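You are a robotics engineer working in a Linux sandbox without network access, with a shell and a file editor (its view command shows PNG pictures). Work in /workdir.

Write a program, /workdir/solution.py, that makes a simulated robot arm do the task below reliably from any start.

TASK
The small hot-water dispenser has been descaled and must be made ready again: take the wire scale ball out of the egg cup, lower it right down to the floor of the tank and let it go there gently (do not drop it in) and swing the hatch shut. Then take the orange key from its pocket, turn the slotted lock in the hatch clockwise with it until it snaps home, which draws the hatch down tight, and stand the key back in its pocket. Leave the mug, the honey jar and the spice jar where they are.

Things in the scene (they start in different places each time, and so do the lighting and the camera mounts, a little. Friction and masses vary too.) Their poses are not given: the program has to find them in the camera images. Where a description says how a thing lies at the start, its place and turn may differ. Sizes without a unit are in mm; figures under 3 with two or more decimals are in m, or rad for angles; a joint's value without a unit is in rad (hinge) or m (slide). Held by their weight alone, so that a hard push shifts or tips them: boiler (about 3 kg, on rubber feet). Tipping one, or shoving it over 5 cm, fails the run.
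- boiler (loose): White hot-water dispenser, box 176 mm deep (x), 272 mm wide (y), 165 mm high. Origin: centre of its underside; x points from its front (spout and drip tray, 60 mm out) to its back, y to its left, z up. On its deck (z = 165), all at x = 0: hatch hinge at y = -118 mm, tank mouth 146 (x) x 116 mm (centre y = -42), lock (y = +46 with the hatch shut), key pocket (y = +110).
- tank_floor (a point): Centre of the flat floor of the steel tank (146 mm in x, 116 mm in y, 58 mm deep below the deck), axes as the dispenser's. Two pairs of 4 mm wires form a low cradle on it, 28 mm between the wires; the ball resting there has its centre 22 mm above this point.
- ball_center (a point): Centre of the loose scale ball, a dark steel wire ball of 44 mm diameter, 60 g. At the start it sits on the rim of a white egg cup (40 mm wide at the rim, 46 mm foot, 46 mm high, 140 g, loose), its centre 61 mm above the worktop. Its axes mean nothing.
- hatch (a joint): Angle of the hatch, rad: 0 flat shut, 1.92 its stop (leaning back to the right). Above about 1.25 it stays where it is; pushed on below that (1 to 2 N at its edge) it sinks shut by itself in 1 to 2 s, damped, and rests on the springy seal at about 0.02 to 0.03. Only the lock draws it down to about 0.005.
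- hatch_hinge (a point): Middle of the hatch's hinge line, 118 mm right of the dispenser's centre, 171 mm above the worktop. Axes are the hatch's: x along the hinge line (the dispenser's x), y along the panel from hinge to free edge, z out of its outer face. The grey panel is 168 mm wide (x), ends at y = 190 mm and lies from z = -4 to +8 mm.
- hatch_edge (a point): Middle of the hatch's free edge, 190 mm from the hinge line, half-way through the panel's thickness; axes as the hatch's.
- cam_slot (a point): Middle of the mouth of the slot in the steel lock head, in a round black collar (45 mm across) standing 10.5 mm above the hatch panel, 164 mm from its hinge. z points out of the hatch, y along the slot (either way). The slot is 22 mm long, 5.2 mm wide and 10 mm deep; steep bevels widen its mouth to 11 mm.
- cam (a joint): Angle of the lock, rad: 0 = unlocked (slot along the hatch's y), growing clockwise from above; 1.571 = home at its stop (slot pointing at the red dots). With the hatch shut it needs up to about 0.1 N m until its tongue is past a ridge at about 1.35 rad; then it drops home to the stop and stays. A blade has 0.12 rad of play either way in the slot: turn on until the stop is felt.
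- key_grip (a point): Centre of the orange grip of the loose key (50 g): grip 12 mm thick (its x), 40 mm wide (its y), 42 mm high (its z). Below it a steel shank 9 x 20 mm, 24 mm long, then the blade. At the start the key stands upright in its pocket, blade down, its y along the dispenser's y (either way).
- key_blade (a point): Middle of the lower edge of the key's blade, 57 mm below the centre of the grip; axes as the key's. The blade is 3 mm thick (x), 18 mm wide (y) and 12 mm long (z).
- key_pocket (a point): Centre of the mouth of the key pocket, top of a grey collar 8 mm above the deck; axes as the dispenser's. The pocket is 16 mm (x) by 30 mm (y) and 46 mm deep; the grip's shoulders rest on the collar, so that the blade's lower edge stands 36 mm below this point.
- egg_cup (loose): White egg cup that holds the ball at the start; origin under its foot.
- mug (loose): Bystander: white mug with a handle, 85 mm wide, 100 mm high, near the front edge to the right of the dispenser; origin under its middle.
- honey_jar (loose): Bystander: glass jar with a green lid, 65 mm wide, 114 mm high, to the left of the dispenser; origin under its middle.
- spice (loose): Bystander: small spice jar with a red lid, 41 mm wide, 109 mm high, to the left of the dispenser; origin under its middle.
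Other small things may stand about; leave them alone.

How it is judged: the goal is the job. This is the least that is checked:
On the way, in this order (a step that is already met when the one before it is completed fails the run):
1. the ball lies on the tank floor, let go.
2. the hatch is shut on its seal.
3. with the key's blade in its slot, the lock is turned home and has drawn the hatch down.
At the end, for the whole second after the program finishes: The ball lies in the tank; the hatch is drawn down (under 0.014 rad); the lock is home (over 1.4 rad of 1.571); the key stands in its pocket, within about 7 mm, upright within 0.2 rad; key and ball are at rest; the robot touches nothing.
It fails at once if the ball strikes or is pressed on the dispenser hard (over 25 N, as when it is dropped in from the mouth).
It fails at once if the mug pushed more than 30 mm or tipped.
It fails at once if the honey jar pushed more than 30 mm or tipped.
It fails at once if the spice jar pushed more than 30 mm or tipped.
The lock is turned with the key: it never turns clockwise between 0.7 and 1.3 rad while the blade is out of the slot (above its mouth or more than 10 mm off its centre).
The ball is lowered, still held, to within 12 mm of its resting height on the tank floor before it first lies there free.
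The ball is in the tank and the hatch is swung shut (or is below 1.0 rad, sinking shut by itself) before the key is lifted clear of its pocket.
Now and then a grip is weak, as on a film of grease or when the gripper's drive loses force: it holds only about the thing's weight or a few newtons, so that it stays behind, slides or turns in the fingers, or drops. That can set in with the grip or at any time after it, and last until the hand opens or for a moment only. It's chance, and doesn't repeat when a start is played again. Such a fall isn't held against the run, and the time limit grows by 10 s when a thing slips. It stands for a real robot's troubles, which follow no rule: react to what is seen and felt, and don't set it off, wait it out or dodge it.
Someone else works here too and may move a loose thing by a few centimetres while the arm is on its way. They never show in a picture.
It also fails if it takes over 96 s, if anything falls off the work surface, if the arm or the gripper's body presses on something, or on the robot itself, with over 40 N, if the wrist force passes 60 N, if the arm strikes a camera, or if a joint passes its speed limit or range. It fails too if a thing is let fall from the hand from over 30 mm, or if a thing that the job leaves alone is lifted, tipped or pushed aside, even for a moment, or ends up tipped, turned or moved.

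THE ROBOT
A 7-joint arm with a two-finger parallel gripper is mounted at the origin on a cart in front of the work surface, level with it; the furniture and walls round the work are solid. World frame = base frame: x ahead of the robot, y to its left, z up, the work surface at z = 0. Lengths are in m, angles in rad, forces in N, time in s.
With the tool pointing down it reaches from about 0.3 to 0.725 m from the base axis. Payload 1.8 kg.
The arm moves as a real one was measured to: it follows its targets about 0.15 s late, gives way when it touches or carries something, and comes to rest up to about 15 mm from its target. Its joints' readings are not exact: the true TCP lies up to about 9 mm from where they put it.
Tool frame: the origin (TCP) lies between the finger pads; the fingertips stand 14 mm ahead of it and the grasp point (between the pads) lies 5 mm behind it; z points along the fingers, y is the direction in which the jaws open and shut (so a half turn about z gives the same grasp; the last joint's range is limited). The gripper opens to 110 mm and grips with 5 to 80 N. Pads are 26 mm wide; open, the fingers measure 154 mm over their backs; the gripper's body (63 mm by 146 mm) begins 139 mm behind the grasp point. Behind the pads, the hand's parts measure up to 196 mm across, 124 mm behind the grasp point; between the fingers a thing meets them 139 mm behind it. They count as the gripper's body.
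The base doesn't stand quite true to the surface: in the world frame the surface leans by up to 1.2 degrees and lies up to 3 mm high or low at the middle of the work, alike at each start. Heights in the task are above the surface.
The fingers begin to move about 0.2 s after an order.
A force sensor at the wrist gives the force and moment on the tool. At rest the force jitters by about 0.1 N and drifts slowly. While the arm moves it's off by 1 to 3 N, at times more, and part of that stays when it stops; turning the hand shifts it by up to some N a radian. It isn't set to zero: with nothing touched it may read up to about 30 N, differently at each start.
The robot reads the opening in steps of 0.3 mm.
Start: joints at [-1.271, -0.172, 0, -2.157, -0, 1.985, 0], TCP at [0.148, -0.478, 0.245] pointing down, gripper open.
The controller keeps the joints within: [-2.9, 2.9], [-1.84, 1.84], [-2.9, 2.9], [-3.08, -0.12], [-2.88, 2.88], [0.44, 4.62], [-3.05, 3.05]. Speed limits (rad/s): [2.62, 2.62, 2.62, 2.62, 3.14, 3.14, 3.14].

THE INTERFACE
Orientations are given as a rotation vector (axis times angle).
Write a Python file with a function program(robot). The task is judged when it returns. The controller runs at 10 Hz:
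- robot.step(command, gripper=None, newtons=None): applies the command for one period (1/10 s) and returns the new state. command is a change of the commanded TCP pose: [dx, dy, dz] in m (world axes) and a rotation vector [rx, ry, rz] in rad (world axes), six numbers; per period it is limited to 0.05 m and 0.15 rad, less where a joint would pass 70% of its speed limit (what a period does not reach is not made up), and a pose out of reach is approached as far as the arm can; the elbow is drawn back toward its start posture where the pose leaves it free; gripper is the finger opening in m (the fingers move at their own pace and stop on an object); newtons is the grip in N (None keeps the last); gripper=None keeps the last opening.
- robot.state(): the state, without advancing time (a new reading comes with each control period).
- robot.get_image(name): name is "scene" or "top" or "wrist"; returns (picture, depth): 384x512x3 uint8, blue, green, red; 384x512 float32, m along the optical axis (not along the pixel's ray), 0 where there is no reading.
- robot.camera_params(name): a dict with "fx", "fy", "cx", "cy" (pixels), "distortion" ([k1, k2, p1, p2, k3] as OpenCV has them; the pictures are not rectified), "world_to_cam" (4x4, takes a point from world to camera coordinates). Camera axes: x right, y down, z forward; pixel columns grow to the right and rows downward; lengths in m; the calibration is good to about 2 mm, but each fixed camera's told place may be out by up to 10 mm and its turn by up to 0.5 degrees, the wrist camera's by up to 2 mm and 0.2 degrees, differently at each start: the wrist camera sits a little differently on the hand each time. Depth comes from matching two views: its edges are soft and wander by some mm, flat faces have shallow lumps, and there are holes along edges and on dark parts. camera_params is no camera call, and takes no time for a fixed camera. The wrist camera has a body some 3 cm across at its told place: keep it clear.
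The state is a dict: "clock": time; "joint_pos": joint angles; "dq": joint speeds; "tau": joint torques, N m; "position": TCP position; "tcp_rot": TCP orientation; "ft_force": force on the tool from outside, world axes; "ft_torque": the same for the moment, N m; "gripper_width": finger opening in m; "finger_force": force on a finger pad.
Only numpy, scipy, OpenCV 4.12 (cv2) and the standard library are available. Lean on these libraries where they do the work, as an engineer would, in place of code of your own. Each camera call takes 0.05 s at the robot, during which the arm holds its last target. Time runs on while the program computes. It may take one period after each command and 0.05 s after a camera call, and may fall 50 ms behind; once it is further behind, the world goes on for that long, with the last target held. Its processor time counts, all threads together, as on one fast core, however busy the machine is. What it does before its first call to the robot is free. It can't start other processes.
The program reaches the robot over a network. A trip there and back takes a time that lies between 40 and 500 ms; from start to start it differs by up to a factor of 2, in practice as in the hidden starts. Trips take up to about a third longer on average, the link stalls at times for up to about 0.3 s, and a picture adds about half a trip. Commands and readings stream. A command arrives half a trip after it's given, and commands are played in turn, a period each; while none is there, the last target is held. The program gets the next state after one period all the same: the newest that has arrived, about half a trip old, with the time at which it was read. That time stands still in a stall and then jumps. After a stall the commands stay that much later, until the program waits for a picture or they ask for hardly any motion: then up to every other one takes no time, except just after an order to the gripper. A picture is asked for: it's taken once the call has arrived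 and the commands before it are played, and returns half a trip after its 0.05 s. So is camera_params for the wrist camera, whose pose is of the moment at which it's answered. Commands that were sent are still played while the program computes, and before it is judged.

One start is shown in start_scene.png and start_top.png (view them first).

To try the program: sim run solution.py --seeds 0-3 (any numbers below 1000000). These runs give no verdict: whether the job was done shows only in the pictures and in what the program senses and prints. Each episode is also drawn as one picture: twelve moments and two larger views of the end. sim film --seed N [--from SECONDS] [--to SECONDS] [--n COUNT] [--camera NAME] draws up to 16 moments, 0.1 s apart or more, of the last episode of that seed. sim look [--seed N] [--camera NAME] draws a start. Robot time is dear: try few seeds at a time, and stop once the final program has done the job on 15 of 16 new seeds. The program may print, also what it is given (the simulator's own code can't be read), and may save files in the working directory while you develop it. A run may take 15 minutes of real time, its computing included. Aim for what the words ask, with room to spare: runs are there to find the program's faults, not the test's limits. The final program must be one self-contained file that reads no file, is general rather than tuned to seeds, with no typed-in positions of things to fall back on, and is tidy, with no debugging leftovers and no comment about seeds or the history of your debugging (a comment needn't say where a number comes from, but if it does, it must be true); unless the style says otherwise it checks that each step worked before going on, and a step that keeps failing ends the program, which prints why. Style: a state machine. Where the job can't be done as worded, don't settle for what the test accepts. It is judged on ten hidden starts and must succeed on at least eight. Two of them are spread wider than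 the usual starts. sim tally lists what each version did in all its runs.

```bash
cd /workdir; ls -la; sim --help; sim run --help; sim film --help; sim look --help; nproc; python3 -V
```

View /workdir/start_scene.png

View /workdir/start_top.png

```text
total 628
drwxr-xr-x  3 agent agent   4096 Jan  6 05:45 .
drwxr-xr-x 23 root  root    4096 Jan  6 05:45 ..
drwxr-xr-x  2 agent agent   4096 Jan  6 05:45 pics
-rw-r--r--  1 agent agent 317344 Jan  1  1970 start_scene.png
-rw-r--r--  1 agent agent 310010 Jan  1  1970 start_top.png
usage: sim [-h] {run,look,film,tally} ...

positional arguments:
  {run,look,film,tally}

options:
  -h, --help            show this help message and exit
usage: sim run [-h] [--seeds SEEDS] [--film] program

positional arguments:
  program

options:
  -h, --help     show this help message and exit
  --seeds SEEDS
  --film
usage: sim film [-h] [--seed SEED] [--from START] [--to STOP] [--n N]
                [--camera CAMERA]

options:
  -h, --help       show this help message and exit
  --seed SEED
  --from START
  --to STOP
  --n N
  --camera CAMERA
usage: sim look [-h] [--seed SEED] [--camera CAMERA]

options:
  -h, --help       show this help message and exit
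  --seed SEED
  --camera CAMERA
4
Python 3.13.15
```

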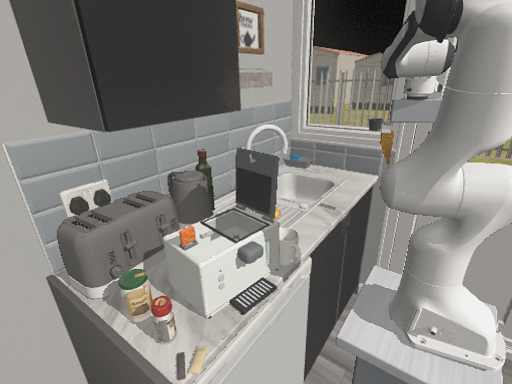

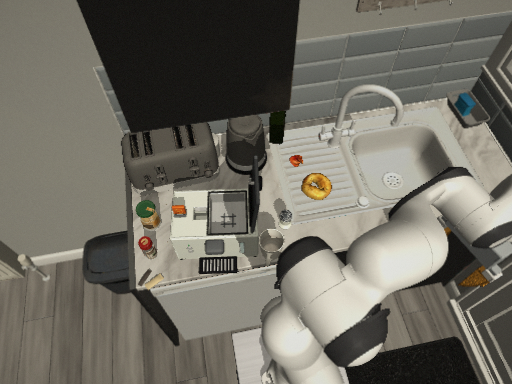

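```bash
cd /workdir; ls pics; sim tally; mkdir -p d; cat > probe.py <<'E'
import numpy as np, pickle, time
def program(robot):
    out={}
    s=robot.state(); print(s)
    for n in ("scene","top","wrist"):
        out[n]=(robot.get_image(n),robot.camera_params(n)); print(n,out[n][1],robot.state()['clock'])
    out['s']=s
    for i in range(5): print(robot.step([0]*6)['clock'])
    pickle.dump(out,open('d/probe_%d.pkl'%(abs(s['ft_force'][0])*1000),'wb'))
E
sim run probe.py --seeds 0; ls -la d pics; python3 -c "import matplotlib, cv2, scipy; print('ok')"; pip list 2>/dev/null
```

```bash
cd /workdir; for s in 1 2 3 4 5 6; do sim look --seed $s --camera top; done; sim look --seed 1 --camera wrist; sim look --seed 1
```

```text
no runs yet
seed 0: ran (2.35 s)
  peaks (forces smoothed over 0.04 s; joint_speed as a share of its limit): {'wrist_N': 0.05, 'joint_speed': 0.0}
  printed:
    {'clock': 0.0, 'joint_pos': array([-1.27100610e+00, -1.72193940e-01,  1.96170070e-05, -2.15763592e+00,
           -1.23359438e-07,  1.98528838e+00,  1.13804928e-05]), 'dq': array([-2.87076722e-03, -1.37433237e-03, -2.61165946e-03,  7.91266313e-05,
            1.73601335e-03,  4.30043560e-03,  4.67656792e-04]), 'tau': array([ -0.256463  , -26.7321404 ,  -0.47791707,  25.2863381 ,
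             0.73303865,   2.67881972,   0.0384147 ]), 'position': array([ 0.14760375, -0.47748601,  0.24495761]), 'tcp_rot': array([-2.52820588e+00,  1.86473164e+00,  1.97407609e-04]), 'ft_force': array([  8.12272713,  15.94840634, -26.73504691]), 'ft_torque': array([ 0.51738806, -0.01535514,  0.14688903]), 'finger_force': 0.0, 'gripper_width': 0.110593}
    scene {'fx': 275.779892074537, 'fy': 275.779892074537, 'cx': 256.0237717920439, 'cy': 193.24434668380763, 'distortion': array([0.0070318, 0.       , 0.       , 0.       , 0.       ]), 'world_to_cam': array([[-0.81646208, -0.5762931 , -0.03572005,  0.37442939],
           [-0.20072418,  0.34129251, -0.91827514,  0.30220434],
           [ 0.54138662, -0.74256695, -0.39432835,  0.68133823],
           [ 0.        ,  0.        ,  0.        ,  1.        ]])} 0.1167
    top {'fx': 414.104756300342, 'fy': 414.104756300342, 'cx': 259.71422732798425, 'cy': 189.43000377069066, 'distortion': array([0.02361557, 0.        , 0.        , 0.        , 0.        ]), 'world_to_cam': array([[-0.19939374, -0.97987738, -0.00908069,  0.09711637],
           [-0.83033577,  0.1738702 , -0.52944468,  0.54099927],
           [ 0.52036973, -0.09802794, -0.84829586,  1.23196703],
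           [ 0.        ,  0.        ,  0.        ,  1.        ]])} 0.2667
    wrist {'fx': 289.23484079018306, 'fy': 289.23484079018306, 'cx': 253.96220836813603, 'cy': 194.46410877068777, 'distortion': array([0.00871378, 0.        , 0.        , 0.        , 0.        ]), 'world_to_cam': array([[-9.55320845e-01, -2.95570550e-01, -3.64787919e-04,
             1.13154307e-02],
           [-2.87434475e-01,  9.28735035e-01,  2.34163742e-01,
             4.55891929e-01],
           [-6.88731149e-02,  2.23806357e-01, -9.72197104e-01,
             5.75153165e-01],
           [ 0.00000000e+00,  0.00000000e+00,  0.00000000e+00,
             1.00000000e+00]])} 0.4833
    0.5833
    0.6833
    0.7833
    0.8833
    0.9833
seed 0 drawn, picture: /workdir/pics/film_1_0.png
1 run
d:
total 4044
drwxr-xr-x 2 agent agent    4096 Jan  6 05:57 .
drwxr-xr-x 4 agent agent    4096 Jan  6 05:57 ..
-rw-r--r-- 1 agent agent 4130773 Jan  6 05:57 probe_8122.pkl

pics:
total 692
drwxr-xr-x 2 agent agent   4096 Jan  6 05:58 .
drwxr-xr-x 4 agent agent   4096 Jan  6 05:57 ..
-rw-r--r-- 1 agent agent 700210 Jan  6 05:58 film_1_0.png
Traceback (most recent call last):
  File "<string>", line 1, in <module>
    import matplotlib, cv2, scipy; print('ok')
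    ^^^^^^^^^^^^^^^^^^^^^^^^^^^^^
ModuleNotFoundError: No module named 'matplotlib'
```

```text
picture: /workdir/pics/look_1.png
picture: /workdir/pics/look_2.png
picture: /workdir/pics/look_3.png
picture: /workdir/pics/look_4.png
picture: /workdir/pics/look_5.png
picture: /workdir/pics/look_6.png
picture: /workdir/pics/look_7.png
picture: /workdir/pics/look_8.png
```

```bash
cd /workdir; python3 -c "
import cv2,numpy as np
ims=[cv2.imread('pics/look_%d.png'%i) for i in range(1,9)]
print([i.shape for i in ims])
c=[cv2.resize(i[i.shape[0]*90//384:i.shape[0]*320//384,i.shape[1]*90//512:i.shape[1]*380//512],(638,506),interpolation=cv2.INTER_CUBIC) for i in ims[:6]]
cv2.imwrite('d/m.png',np.vstack([np.hstack(c[:3]),np.hstack(c[3:])]))"
```

View /workdir/d/m.png

View /workdir/pics/film_1_0.png

View /workdir/pics/look_7.png

```text
[(384, 512, 3), (384, 512, 3), (384, 512, 3), (384, 512, 3), (384, 512, 3), (384, 512, 3), (384, 512, 3), (384, 512, 3)]
```

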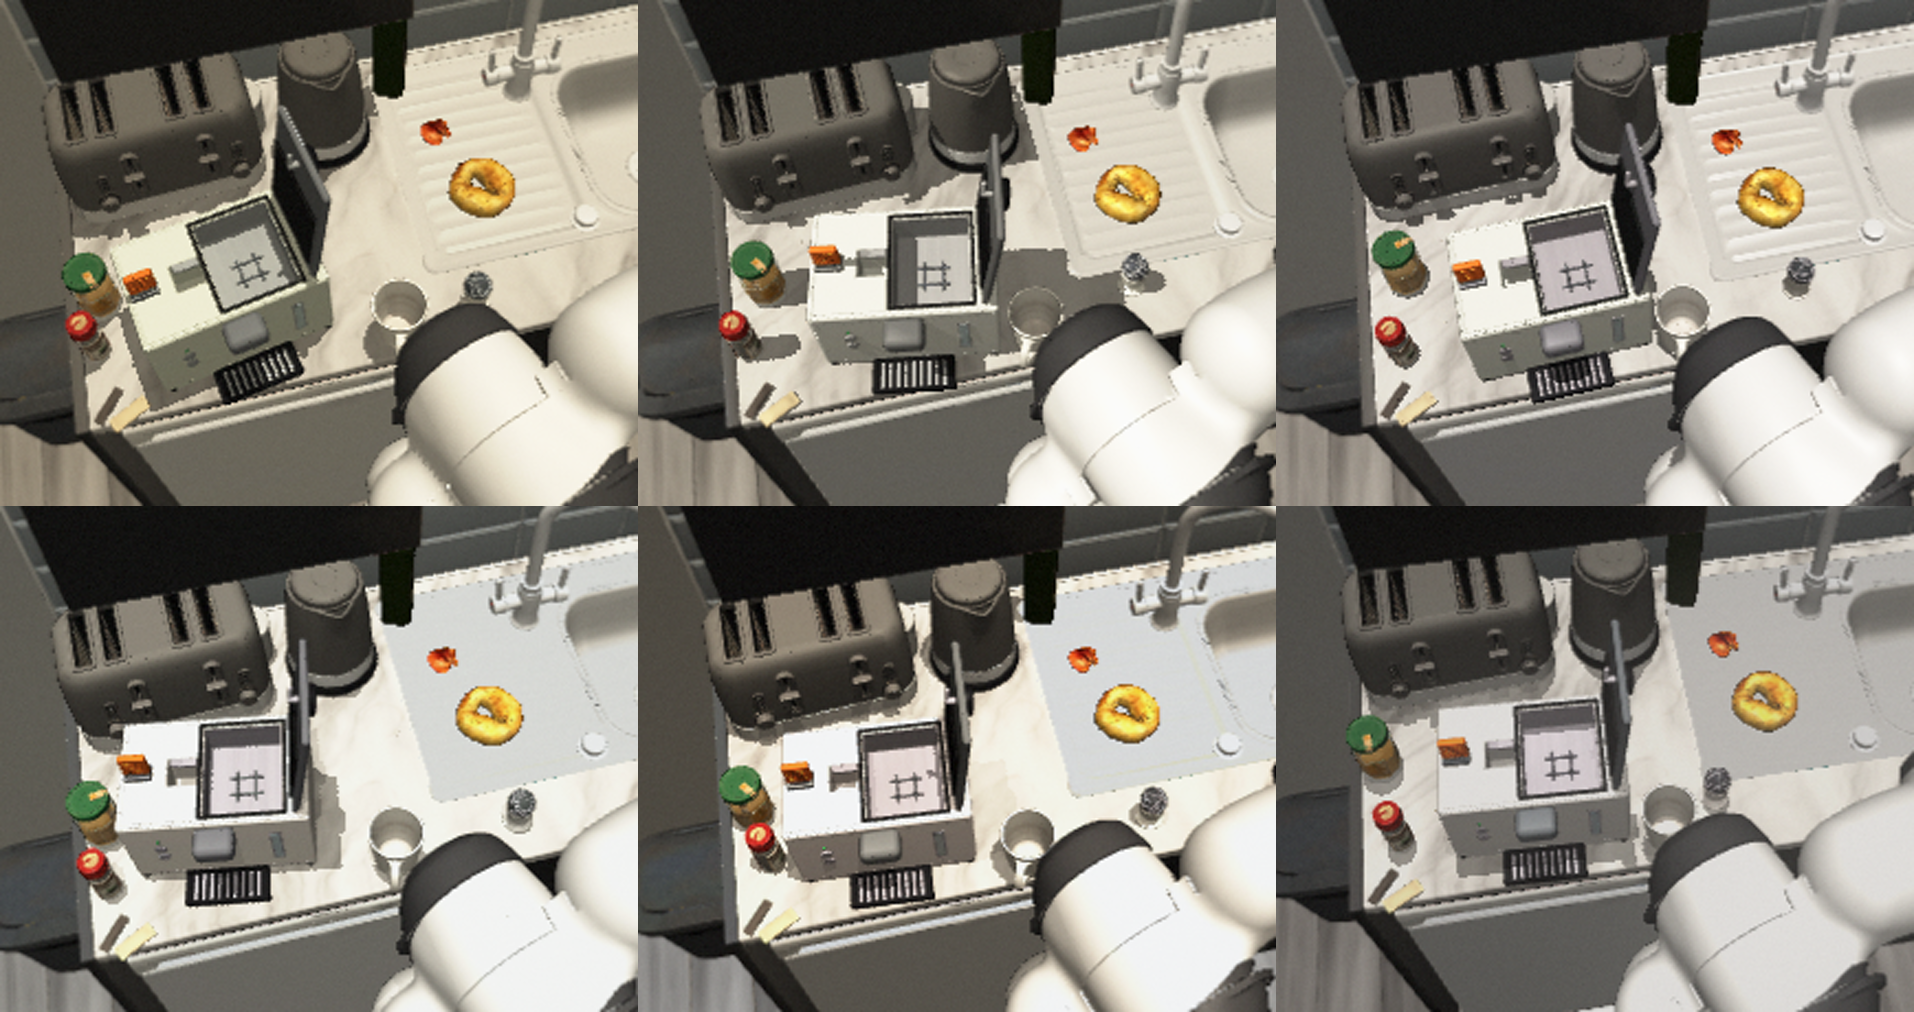

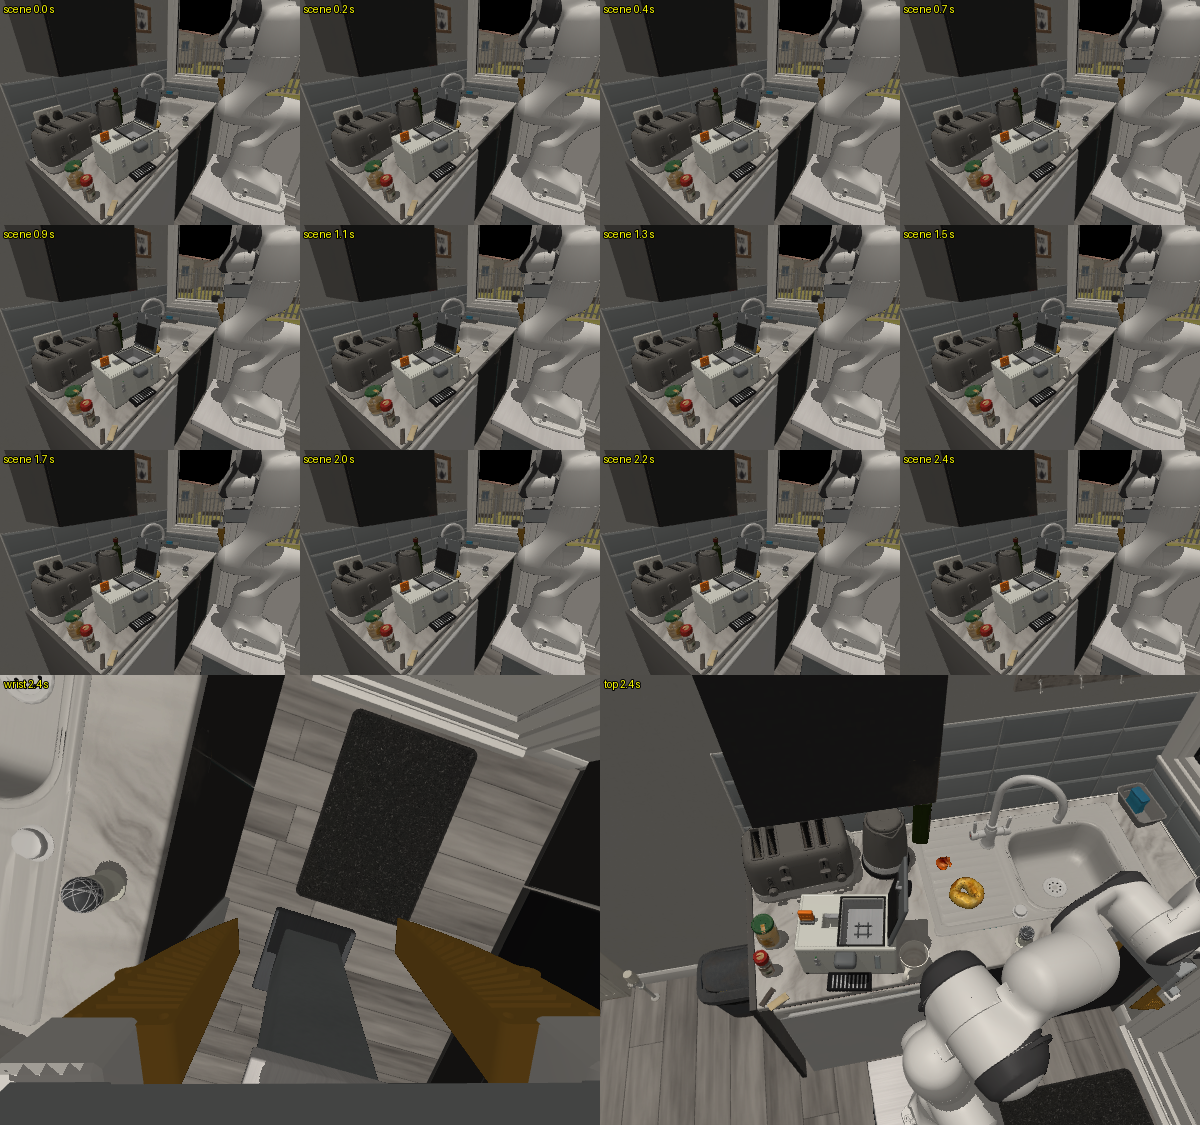

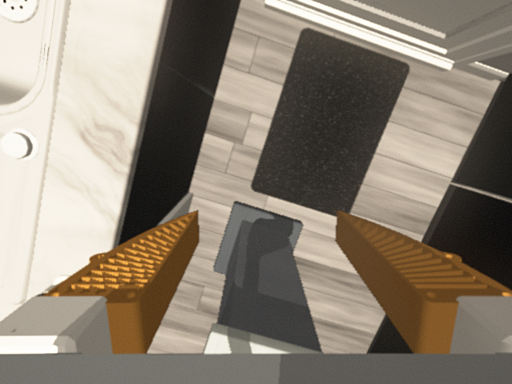

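```bash
cd /workdir; cat > lib.py <<'E'
import numpy as np, cv2, pickle
from scipy.spatial.transform import Rotation as R
np.set_printoptions(precision=4,suppress=True,linewidth=160)
def cloud(d,p):
    K=np.array([[p['fx'],0,p['cx']],[0,p['fy'],p['cy']],[0,0,1]])
    u,v=np.meshgrid(np.arange(512.),np.arange(384.))
    n=cv2.undistortPoints(np.stack([u,v],-1).reshape(-1,1,2),K,np.array(p['distortion'])).reshape(384,512,2)
    c=np.dstack([n*d[...,None],d]); T=np.linalg.inv(p['world_to_cam'])
    return c@T[:3,:3].T+T[:3,3]
E
cat > a.py <<'E'
from lib import *
o=pickle.load(open('d/probe_8122.pkl','rb'))
s=o['s'];Rt=R.from_rotvec(s['tcp_rot']).as_matrix();print(Rt)
for n in ('scene','top','wrist'):
    print(n,np.linalg.inv(o[n][1]['world_to_cam'])[:3,3])
T=np.linalg.inv(o['wrist'][1]['world_to_cam']);print(Rt.T@(T[:3,3]-s['position']),'\n',Rt.T@T[:3,:3])
H=np.full((900,1100),-1.);C=np.zeros((900,1100,3),np.uint8); S=np.zeros((900,800,3),np.uint8)
for n in ('scene','top'):
    (im,d),p=o[n];P=cloud(d,p);m=(d>0)&(P[...,2]>-.05)
    Q=P[m];c=im[m];k=np.argsort(Q[:,2]);Q=Q[k];c=c[k]
    for q,cc in zip(Q,c):
        cv2.circle(C,(int((0.6-q[1])*700),int((1.15-q[0])*700)),1,cc.tolist() if q[2]<.42 else (255,0,int(min(255,(q[2]-.42)*600))),-1)
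        if -.2<q[1]<.4: cv2.circle(S,(int(q[0]*700),int(850-q[2]*700)),1,(cc//2+100).tolist(),-1)
for a in np.arange(-.9,1.2,.1):
    cv2.putText(C,'%.1f'%a,(int((0.6-a)*700),12),0,.4,(0,255,0));cv2.putText(C,'%.1f'%a,(0,int((1.15-a)*700)),0,.4,(0,255,0))
    cv2.putText(S,'%.1f'%a,(int(a*700),890),0,.4,(0,255,0));cv2.putText(S,'%.1f'%a,(0,int(850-a*700)),0,.4,(0,255,0))
cv2.imwrite('d/m.png',np.hstack([C,S]))
cv2.imwrite('d/m2.png',np.vstack([np.hstack([o[n][0][0] for n in ('scene','top','wrist')]),np.hstack([cv2.applyColorMap((o[n][0][1]*1000%256).astype(np.uint8),2)*(o[n][0][1]>0)[...,None] for n in ('scene','top','wrist')])]))
E
python3 a.py
```

View /workdir/d/m.png

View /workdir/d/m2.png

```text
[[ 0.2953 -0.9554 -0.    ]
 [-0.9554 -0.2953  0.0001]
 [-0.0002  0.     -1.    ]]
scene [-0.0025  0.6186  0.5596]
top [-0.1725  0.1219  1.3324]
wrist [ 0.1815 -0.5488  0.4524]
[ 0.0781 -0.0113 -0.2075] 
 [[ 0.0003 -0.9722 -0.234 ]
 [ 1.      0.0003 -0.0003]
 [ 0.0004 -0.234   0.9722]]
```

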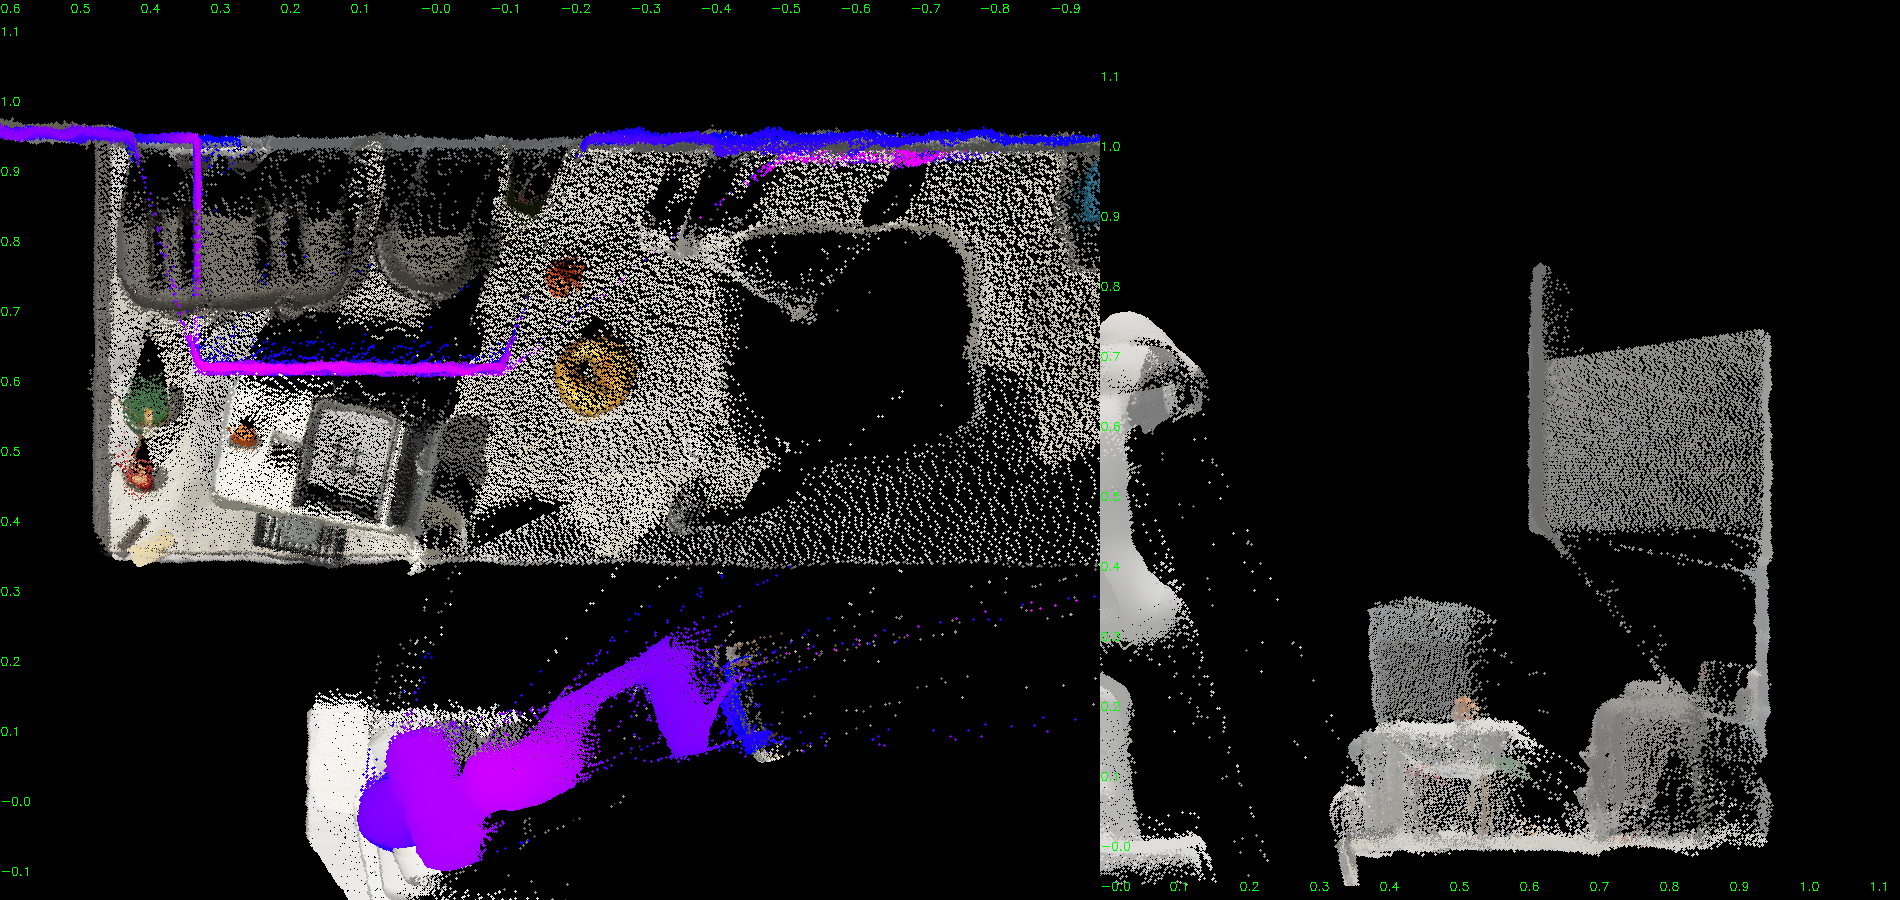

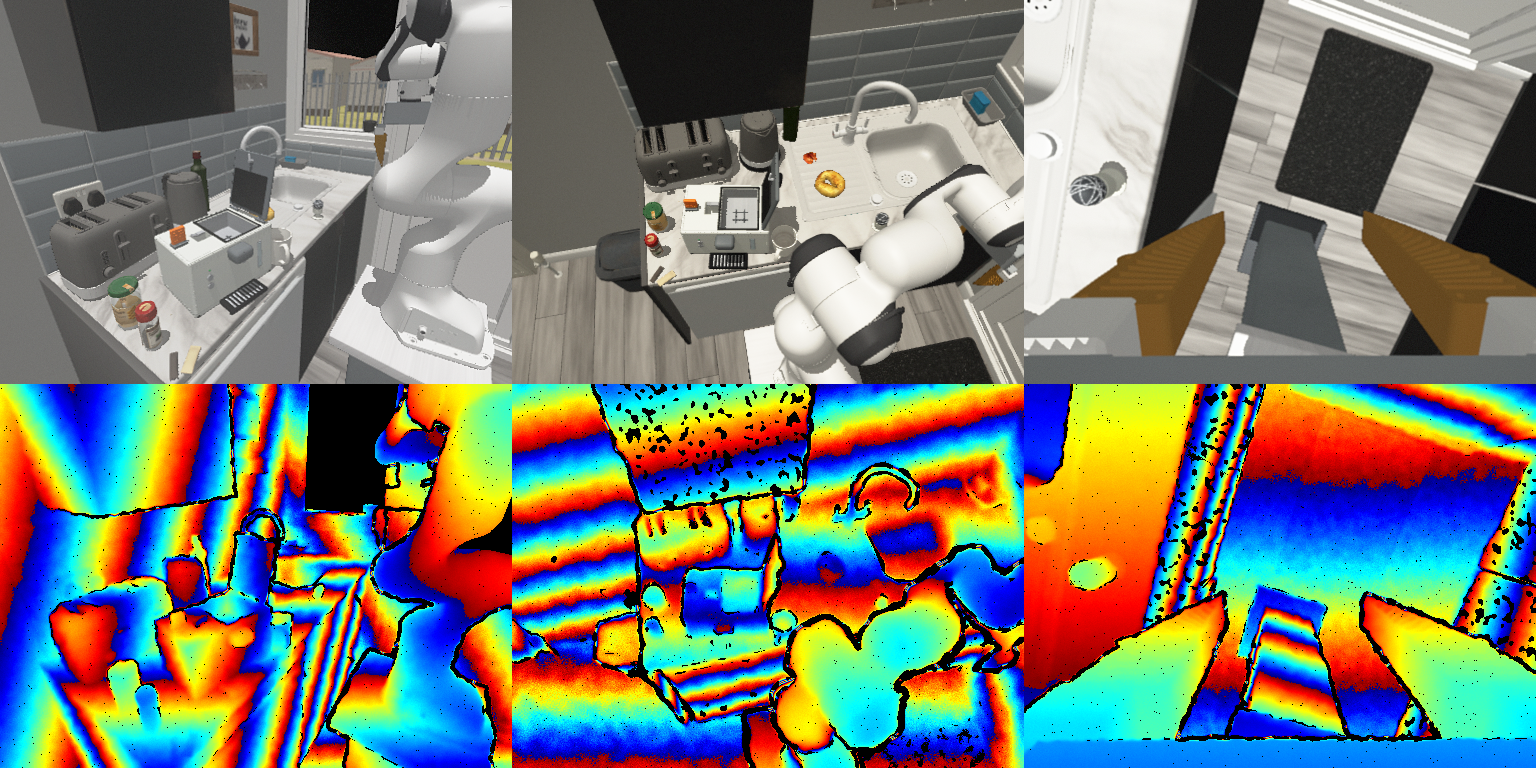

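```bash
cd /workdir; for s in $(seq 10 39); do sim look --seed $s --camera top >/dev/null; done; cat > a.py <<'E'
from lib import *
o=pickle.load(open('d/probe_8122.pkl','rb'));p=o['top'][1]
C=np.linalg.inv(p['world_to_cam'])[:3,3];ray=cloud(np.ones((384,512)),p)-C
cs=[]
for i in list(range(9,39)):
    im=cv2.imread('pics/look_%d.png'%i);h=cv2.cvtColor(im,cv2.COLOR_BGR2HSV)
    m=((h[...,0]>6)&(h[...,0]<17)&(h[...,1]>170)&(h[...,2]>110)).astype(np.uint8);m[:,230:]=0;m[:,:158]=0
    n,l,st,c=cv2.connectedComponentsWithStats(m);k=1+np.argmax(st[1:,4]);r=ray[int(c[k][1]),int(c[k][0])]
    print(i+1,C+r*(.2-C[2])/r[2]);cs.append(im[130:300,120:400])
cv2.imwrite('d/m.png',np.vstack([np.hstack(cs[i*6:i*6+6]) for i in range(5)]))
E
python3 a.py
cat > probe.py <<'E'
import numpy as np, pickle
from scipy.spatial.transform import Rotation as R
def down(psi): return R.from_euler('z',psi)*R.from_euler('x',np.pi)
def program(robot):
    s=robot.state(); log=[]; pics=[]
    c=[s['position'].copy(),R.from_rotvec(s['tcp_rot'])]
    def step(p,r,g=None):
        s=robot.step(np.r_[p-c[0],(r*c[1].inv()).as_rotvec()],g); c[0]=p.copy();c[1]=r; log.append((p.copy(),r.as_rotvec(),s)); return s
    def move(p,psi,T,hold=8,g=None):
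        p=np.array(p);p0,r0=c;dr=(down(psi)*r0.inv()).as_rotvec();n=int(T*10)
        for i in range(1,n+1):
            u=i/n;u=u*u*(3-2*u);step(p0+(p-p0)*u,R.from_rotvec(dr*u)*r0,g)
        for i in range(hold): s=step(*c)
        print(round(s['clock'],1),p,np.round((s['position']-p)*1000,1),np.round((R.from_rotvec(s['tcp_rot'])*c[1].inv()).as_rotvec(),3),np.round(s['ft_force'],1),np.round(s['joint_pos'],2))
    def pic(*ns):
        for n in ns: pics.append((n,robot.get_image(n),robot.camera_params(n),robot.state()))
    move([.40,-.33,.2],0.3,2.5);pic('wrist','top','scene')
    move([.40,-.33,.13],0.3,1);pic('wrist')
    move([.42,-.2,.41],1.37,2,g=.044)
    move([.43,.12,.41],1.37,2);pic('wrist','scene')
    move([.47,.12,.30],1.37,1.5);pic('wrist','scene','top')
    move([.47,.24,.29],1.37,1.5);pic('wrist','scene')
    p=np.array([.47,.24,.29])
    for ax in range(3):
        for d in (.012,-.012):
            p[ax]+=d;move(p,1.37,2.4,4)
    move(p,.6,1.5);pic('wrist','scene','top')
    move(p,-.2,1.5,g=.012);pic('wrist','scene','top')
    pickle.dump((log,pics),open('d/p2.pkl','wb'))
E
sim run probe.py --seeds 0
```

View /workdir/d/m.png

```text
10 [0.4595 0.3185 0.2   ]
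11 [0.5125 0.2804 0.2   ]
12 [0.5269 0.3137 0.2   ]
13 [0.5986 0.2923 0.2   ]
14 [0.5199 0.2451 0.2   ]
15 [0.5353 0.3005 0.2   ]
16 [0.5337 0.2754 0.2   ]
17 [0.5485 0.2741 0.2   ]
18 [0.54   0.2875 0.2   ]
19 [0.4836 0.2983 0.2   ]
20 [0.4836 0.2983 0.2   ]
21 [0.5396 0.3033 0.2   ]
22 [0.4927 0.2728 0.2   ]
seed 0: ran (41.07 s)
  peaks (forces smoothed over 0.04 s; joint_speed as a share of its limit): {'wrist_N': 0.99, 'joint_speed': 0.25}
  printed:
    3.3 [ 0.4  -0.33  0.2 ] [-5.7  3.4  0.1] [ 0.002  0.013 -0.015] [  6.8  15.1 -26.7] [-0.83 -0.09  0.14 -2.18  0.01  2.08 -0.98]
    5.6 [ 0.4  -0.33  0.13] [-2.4  4.2  0.2] [ 0.017  0.011 -0.013] [  6.7  15.1 -26.6] [-0.77  0.01  0.08 -2.26  0.01  2.25 -0.98]
    8.6 [ 0.42 -0.2   0.41] [ 1.6 -3.6 -1.6] [-0.018 -0.01  -0.016] [  7.2  13.9 -26.9] [-0.52 -0.29  0.07 -1.86  0.01  1.59 -1.81]
    11.4 [0.43 0.12 0.41] [-4.9  1.1 -1.7] [0.012 0.008 0.009] [  7.   13.9 -26.7] [-0.06 -0.36  0.26 -1.91  0.1   1.55 -1.19]
    14.1 [0.47 0.12 0.3 ] [-5.5  1.7  0.3] [0.013 0.023 0.008] [  7.   14.1 -26.6] [ 0.11 -0.24  0.12 -2.08  0.05  1.82 -1.16]
    16.9 [0.47 0.24 0.29] [-6.6 -0.2 -0.8] [0.012 0.016 0.008] [  7.2  14.  -26.8] [ 0.32 -0.12  0.14 -1.98  0.04  1.86 -0.93]
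    20.0 [0.482 0.24  0.29 ] [-6.3  0.2 -0.9] [0.014 0.013 0.006] [  7.1  14.  -26.7] [ 0.4  -0.09  0.06 -1.95  0.02  1.86 -0.93]
    22.8 [0.47 0.24 0.29] [ 2.3  4.7 -2.2] [0.013 0.016 0.009] [  7.3  14.1 -26.6] [ 0.43 -0.09  0.03 -1.95  0.02  1.86 -0.92]
    25.6 [0.47  0.252 0.29 ] [-2.7  2.  -2.2] [0.013 0.016 0.009] [  7.2  13.8 -26.7] [ 0.46 -0.09  0.03 -1.95  0.02  1.86 -0.9 ]
    28.4 [0.47 0.24 0.29] [ 2.1  5.  -2.2] [ 0.011  0.015 -0.007] [  7.   14.2 -26.8] [ 0.46 -0.09  0.01 -1.95  0.02  1.86 -0.9 ]
    31.2 [0.47  0.24  0.302] [ 4.1  6.  -4.5] [ 0.019 -0.001 -0.007] [  7.2  14.1 -26.8] [ 0.46 -0.1   0.01 -1.94  0.02  1.86 -0.9 ]
    34.0 [0.47 0.24 0.29] [-1.2  3.3 -0.3] [ 0.012  0.013 -0.007] [  7.1  14.1 -26.5] [ 0.46 -0.1   0.01 -1.96  0.02  1.86 -0.9 ]
    36.3 [0.47 0.24 0.29] [-1.1  3.1 -0.4] [0.012 0.013 0.011] [  6.8  14.8 -26.5] [ 0.46 -0.1   0.01 -1.96  0.02  1.86 -0.15]
    39.2 [0.47 0.24 0.29] [-1.2  3.  -0.6] [0.012 0.013 0.011] [  7.   15.8 -26.6] [ 0.45 -0.1   0.01 -1.96  0.02  1.86  0.65]
seed 0 drawn, picture: /workdir/pics/film_2_0.png
1 run
Traceback (most recent call last):
  File "/workdir/a.py", line 8, in <module>
    n,l,st,c=cv2.connectedComponentsWithStats(m);k=1+np.argmax(st[1:,4]);r=ray[int(c[k][1]),int(c[k][0])]
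                                                     ~~~~~~~~~^^^^^^^^^^
ValueError: attempt to get argmax of an empty sequence
```

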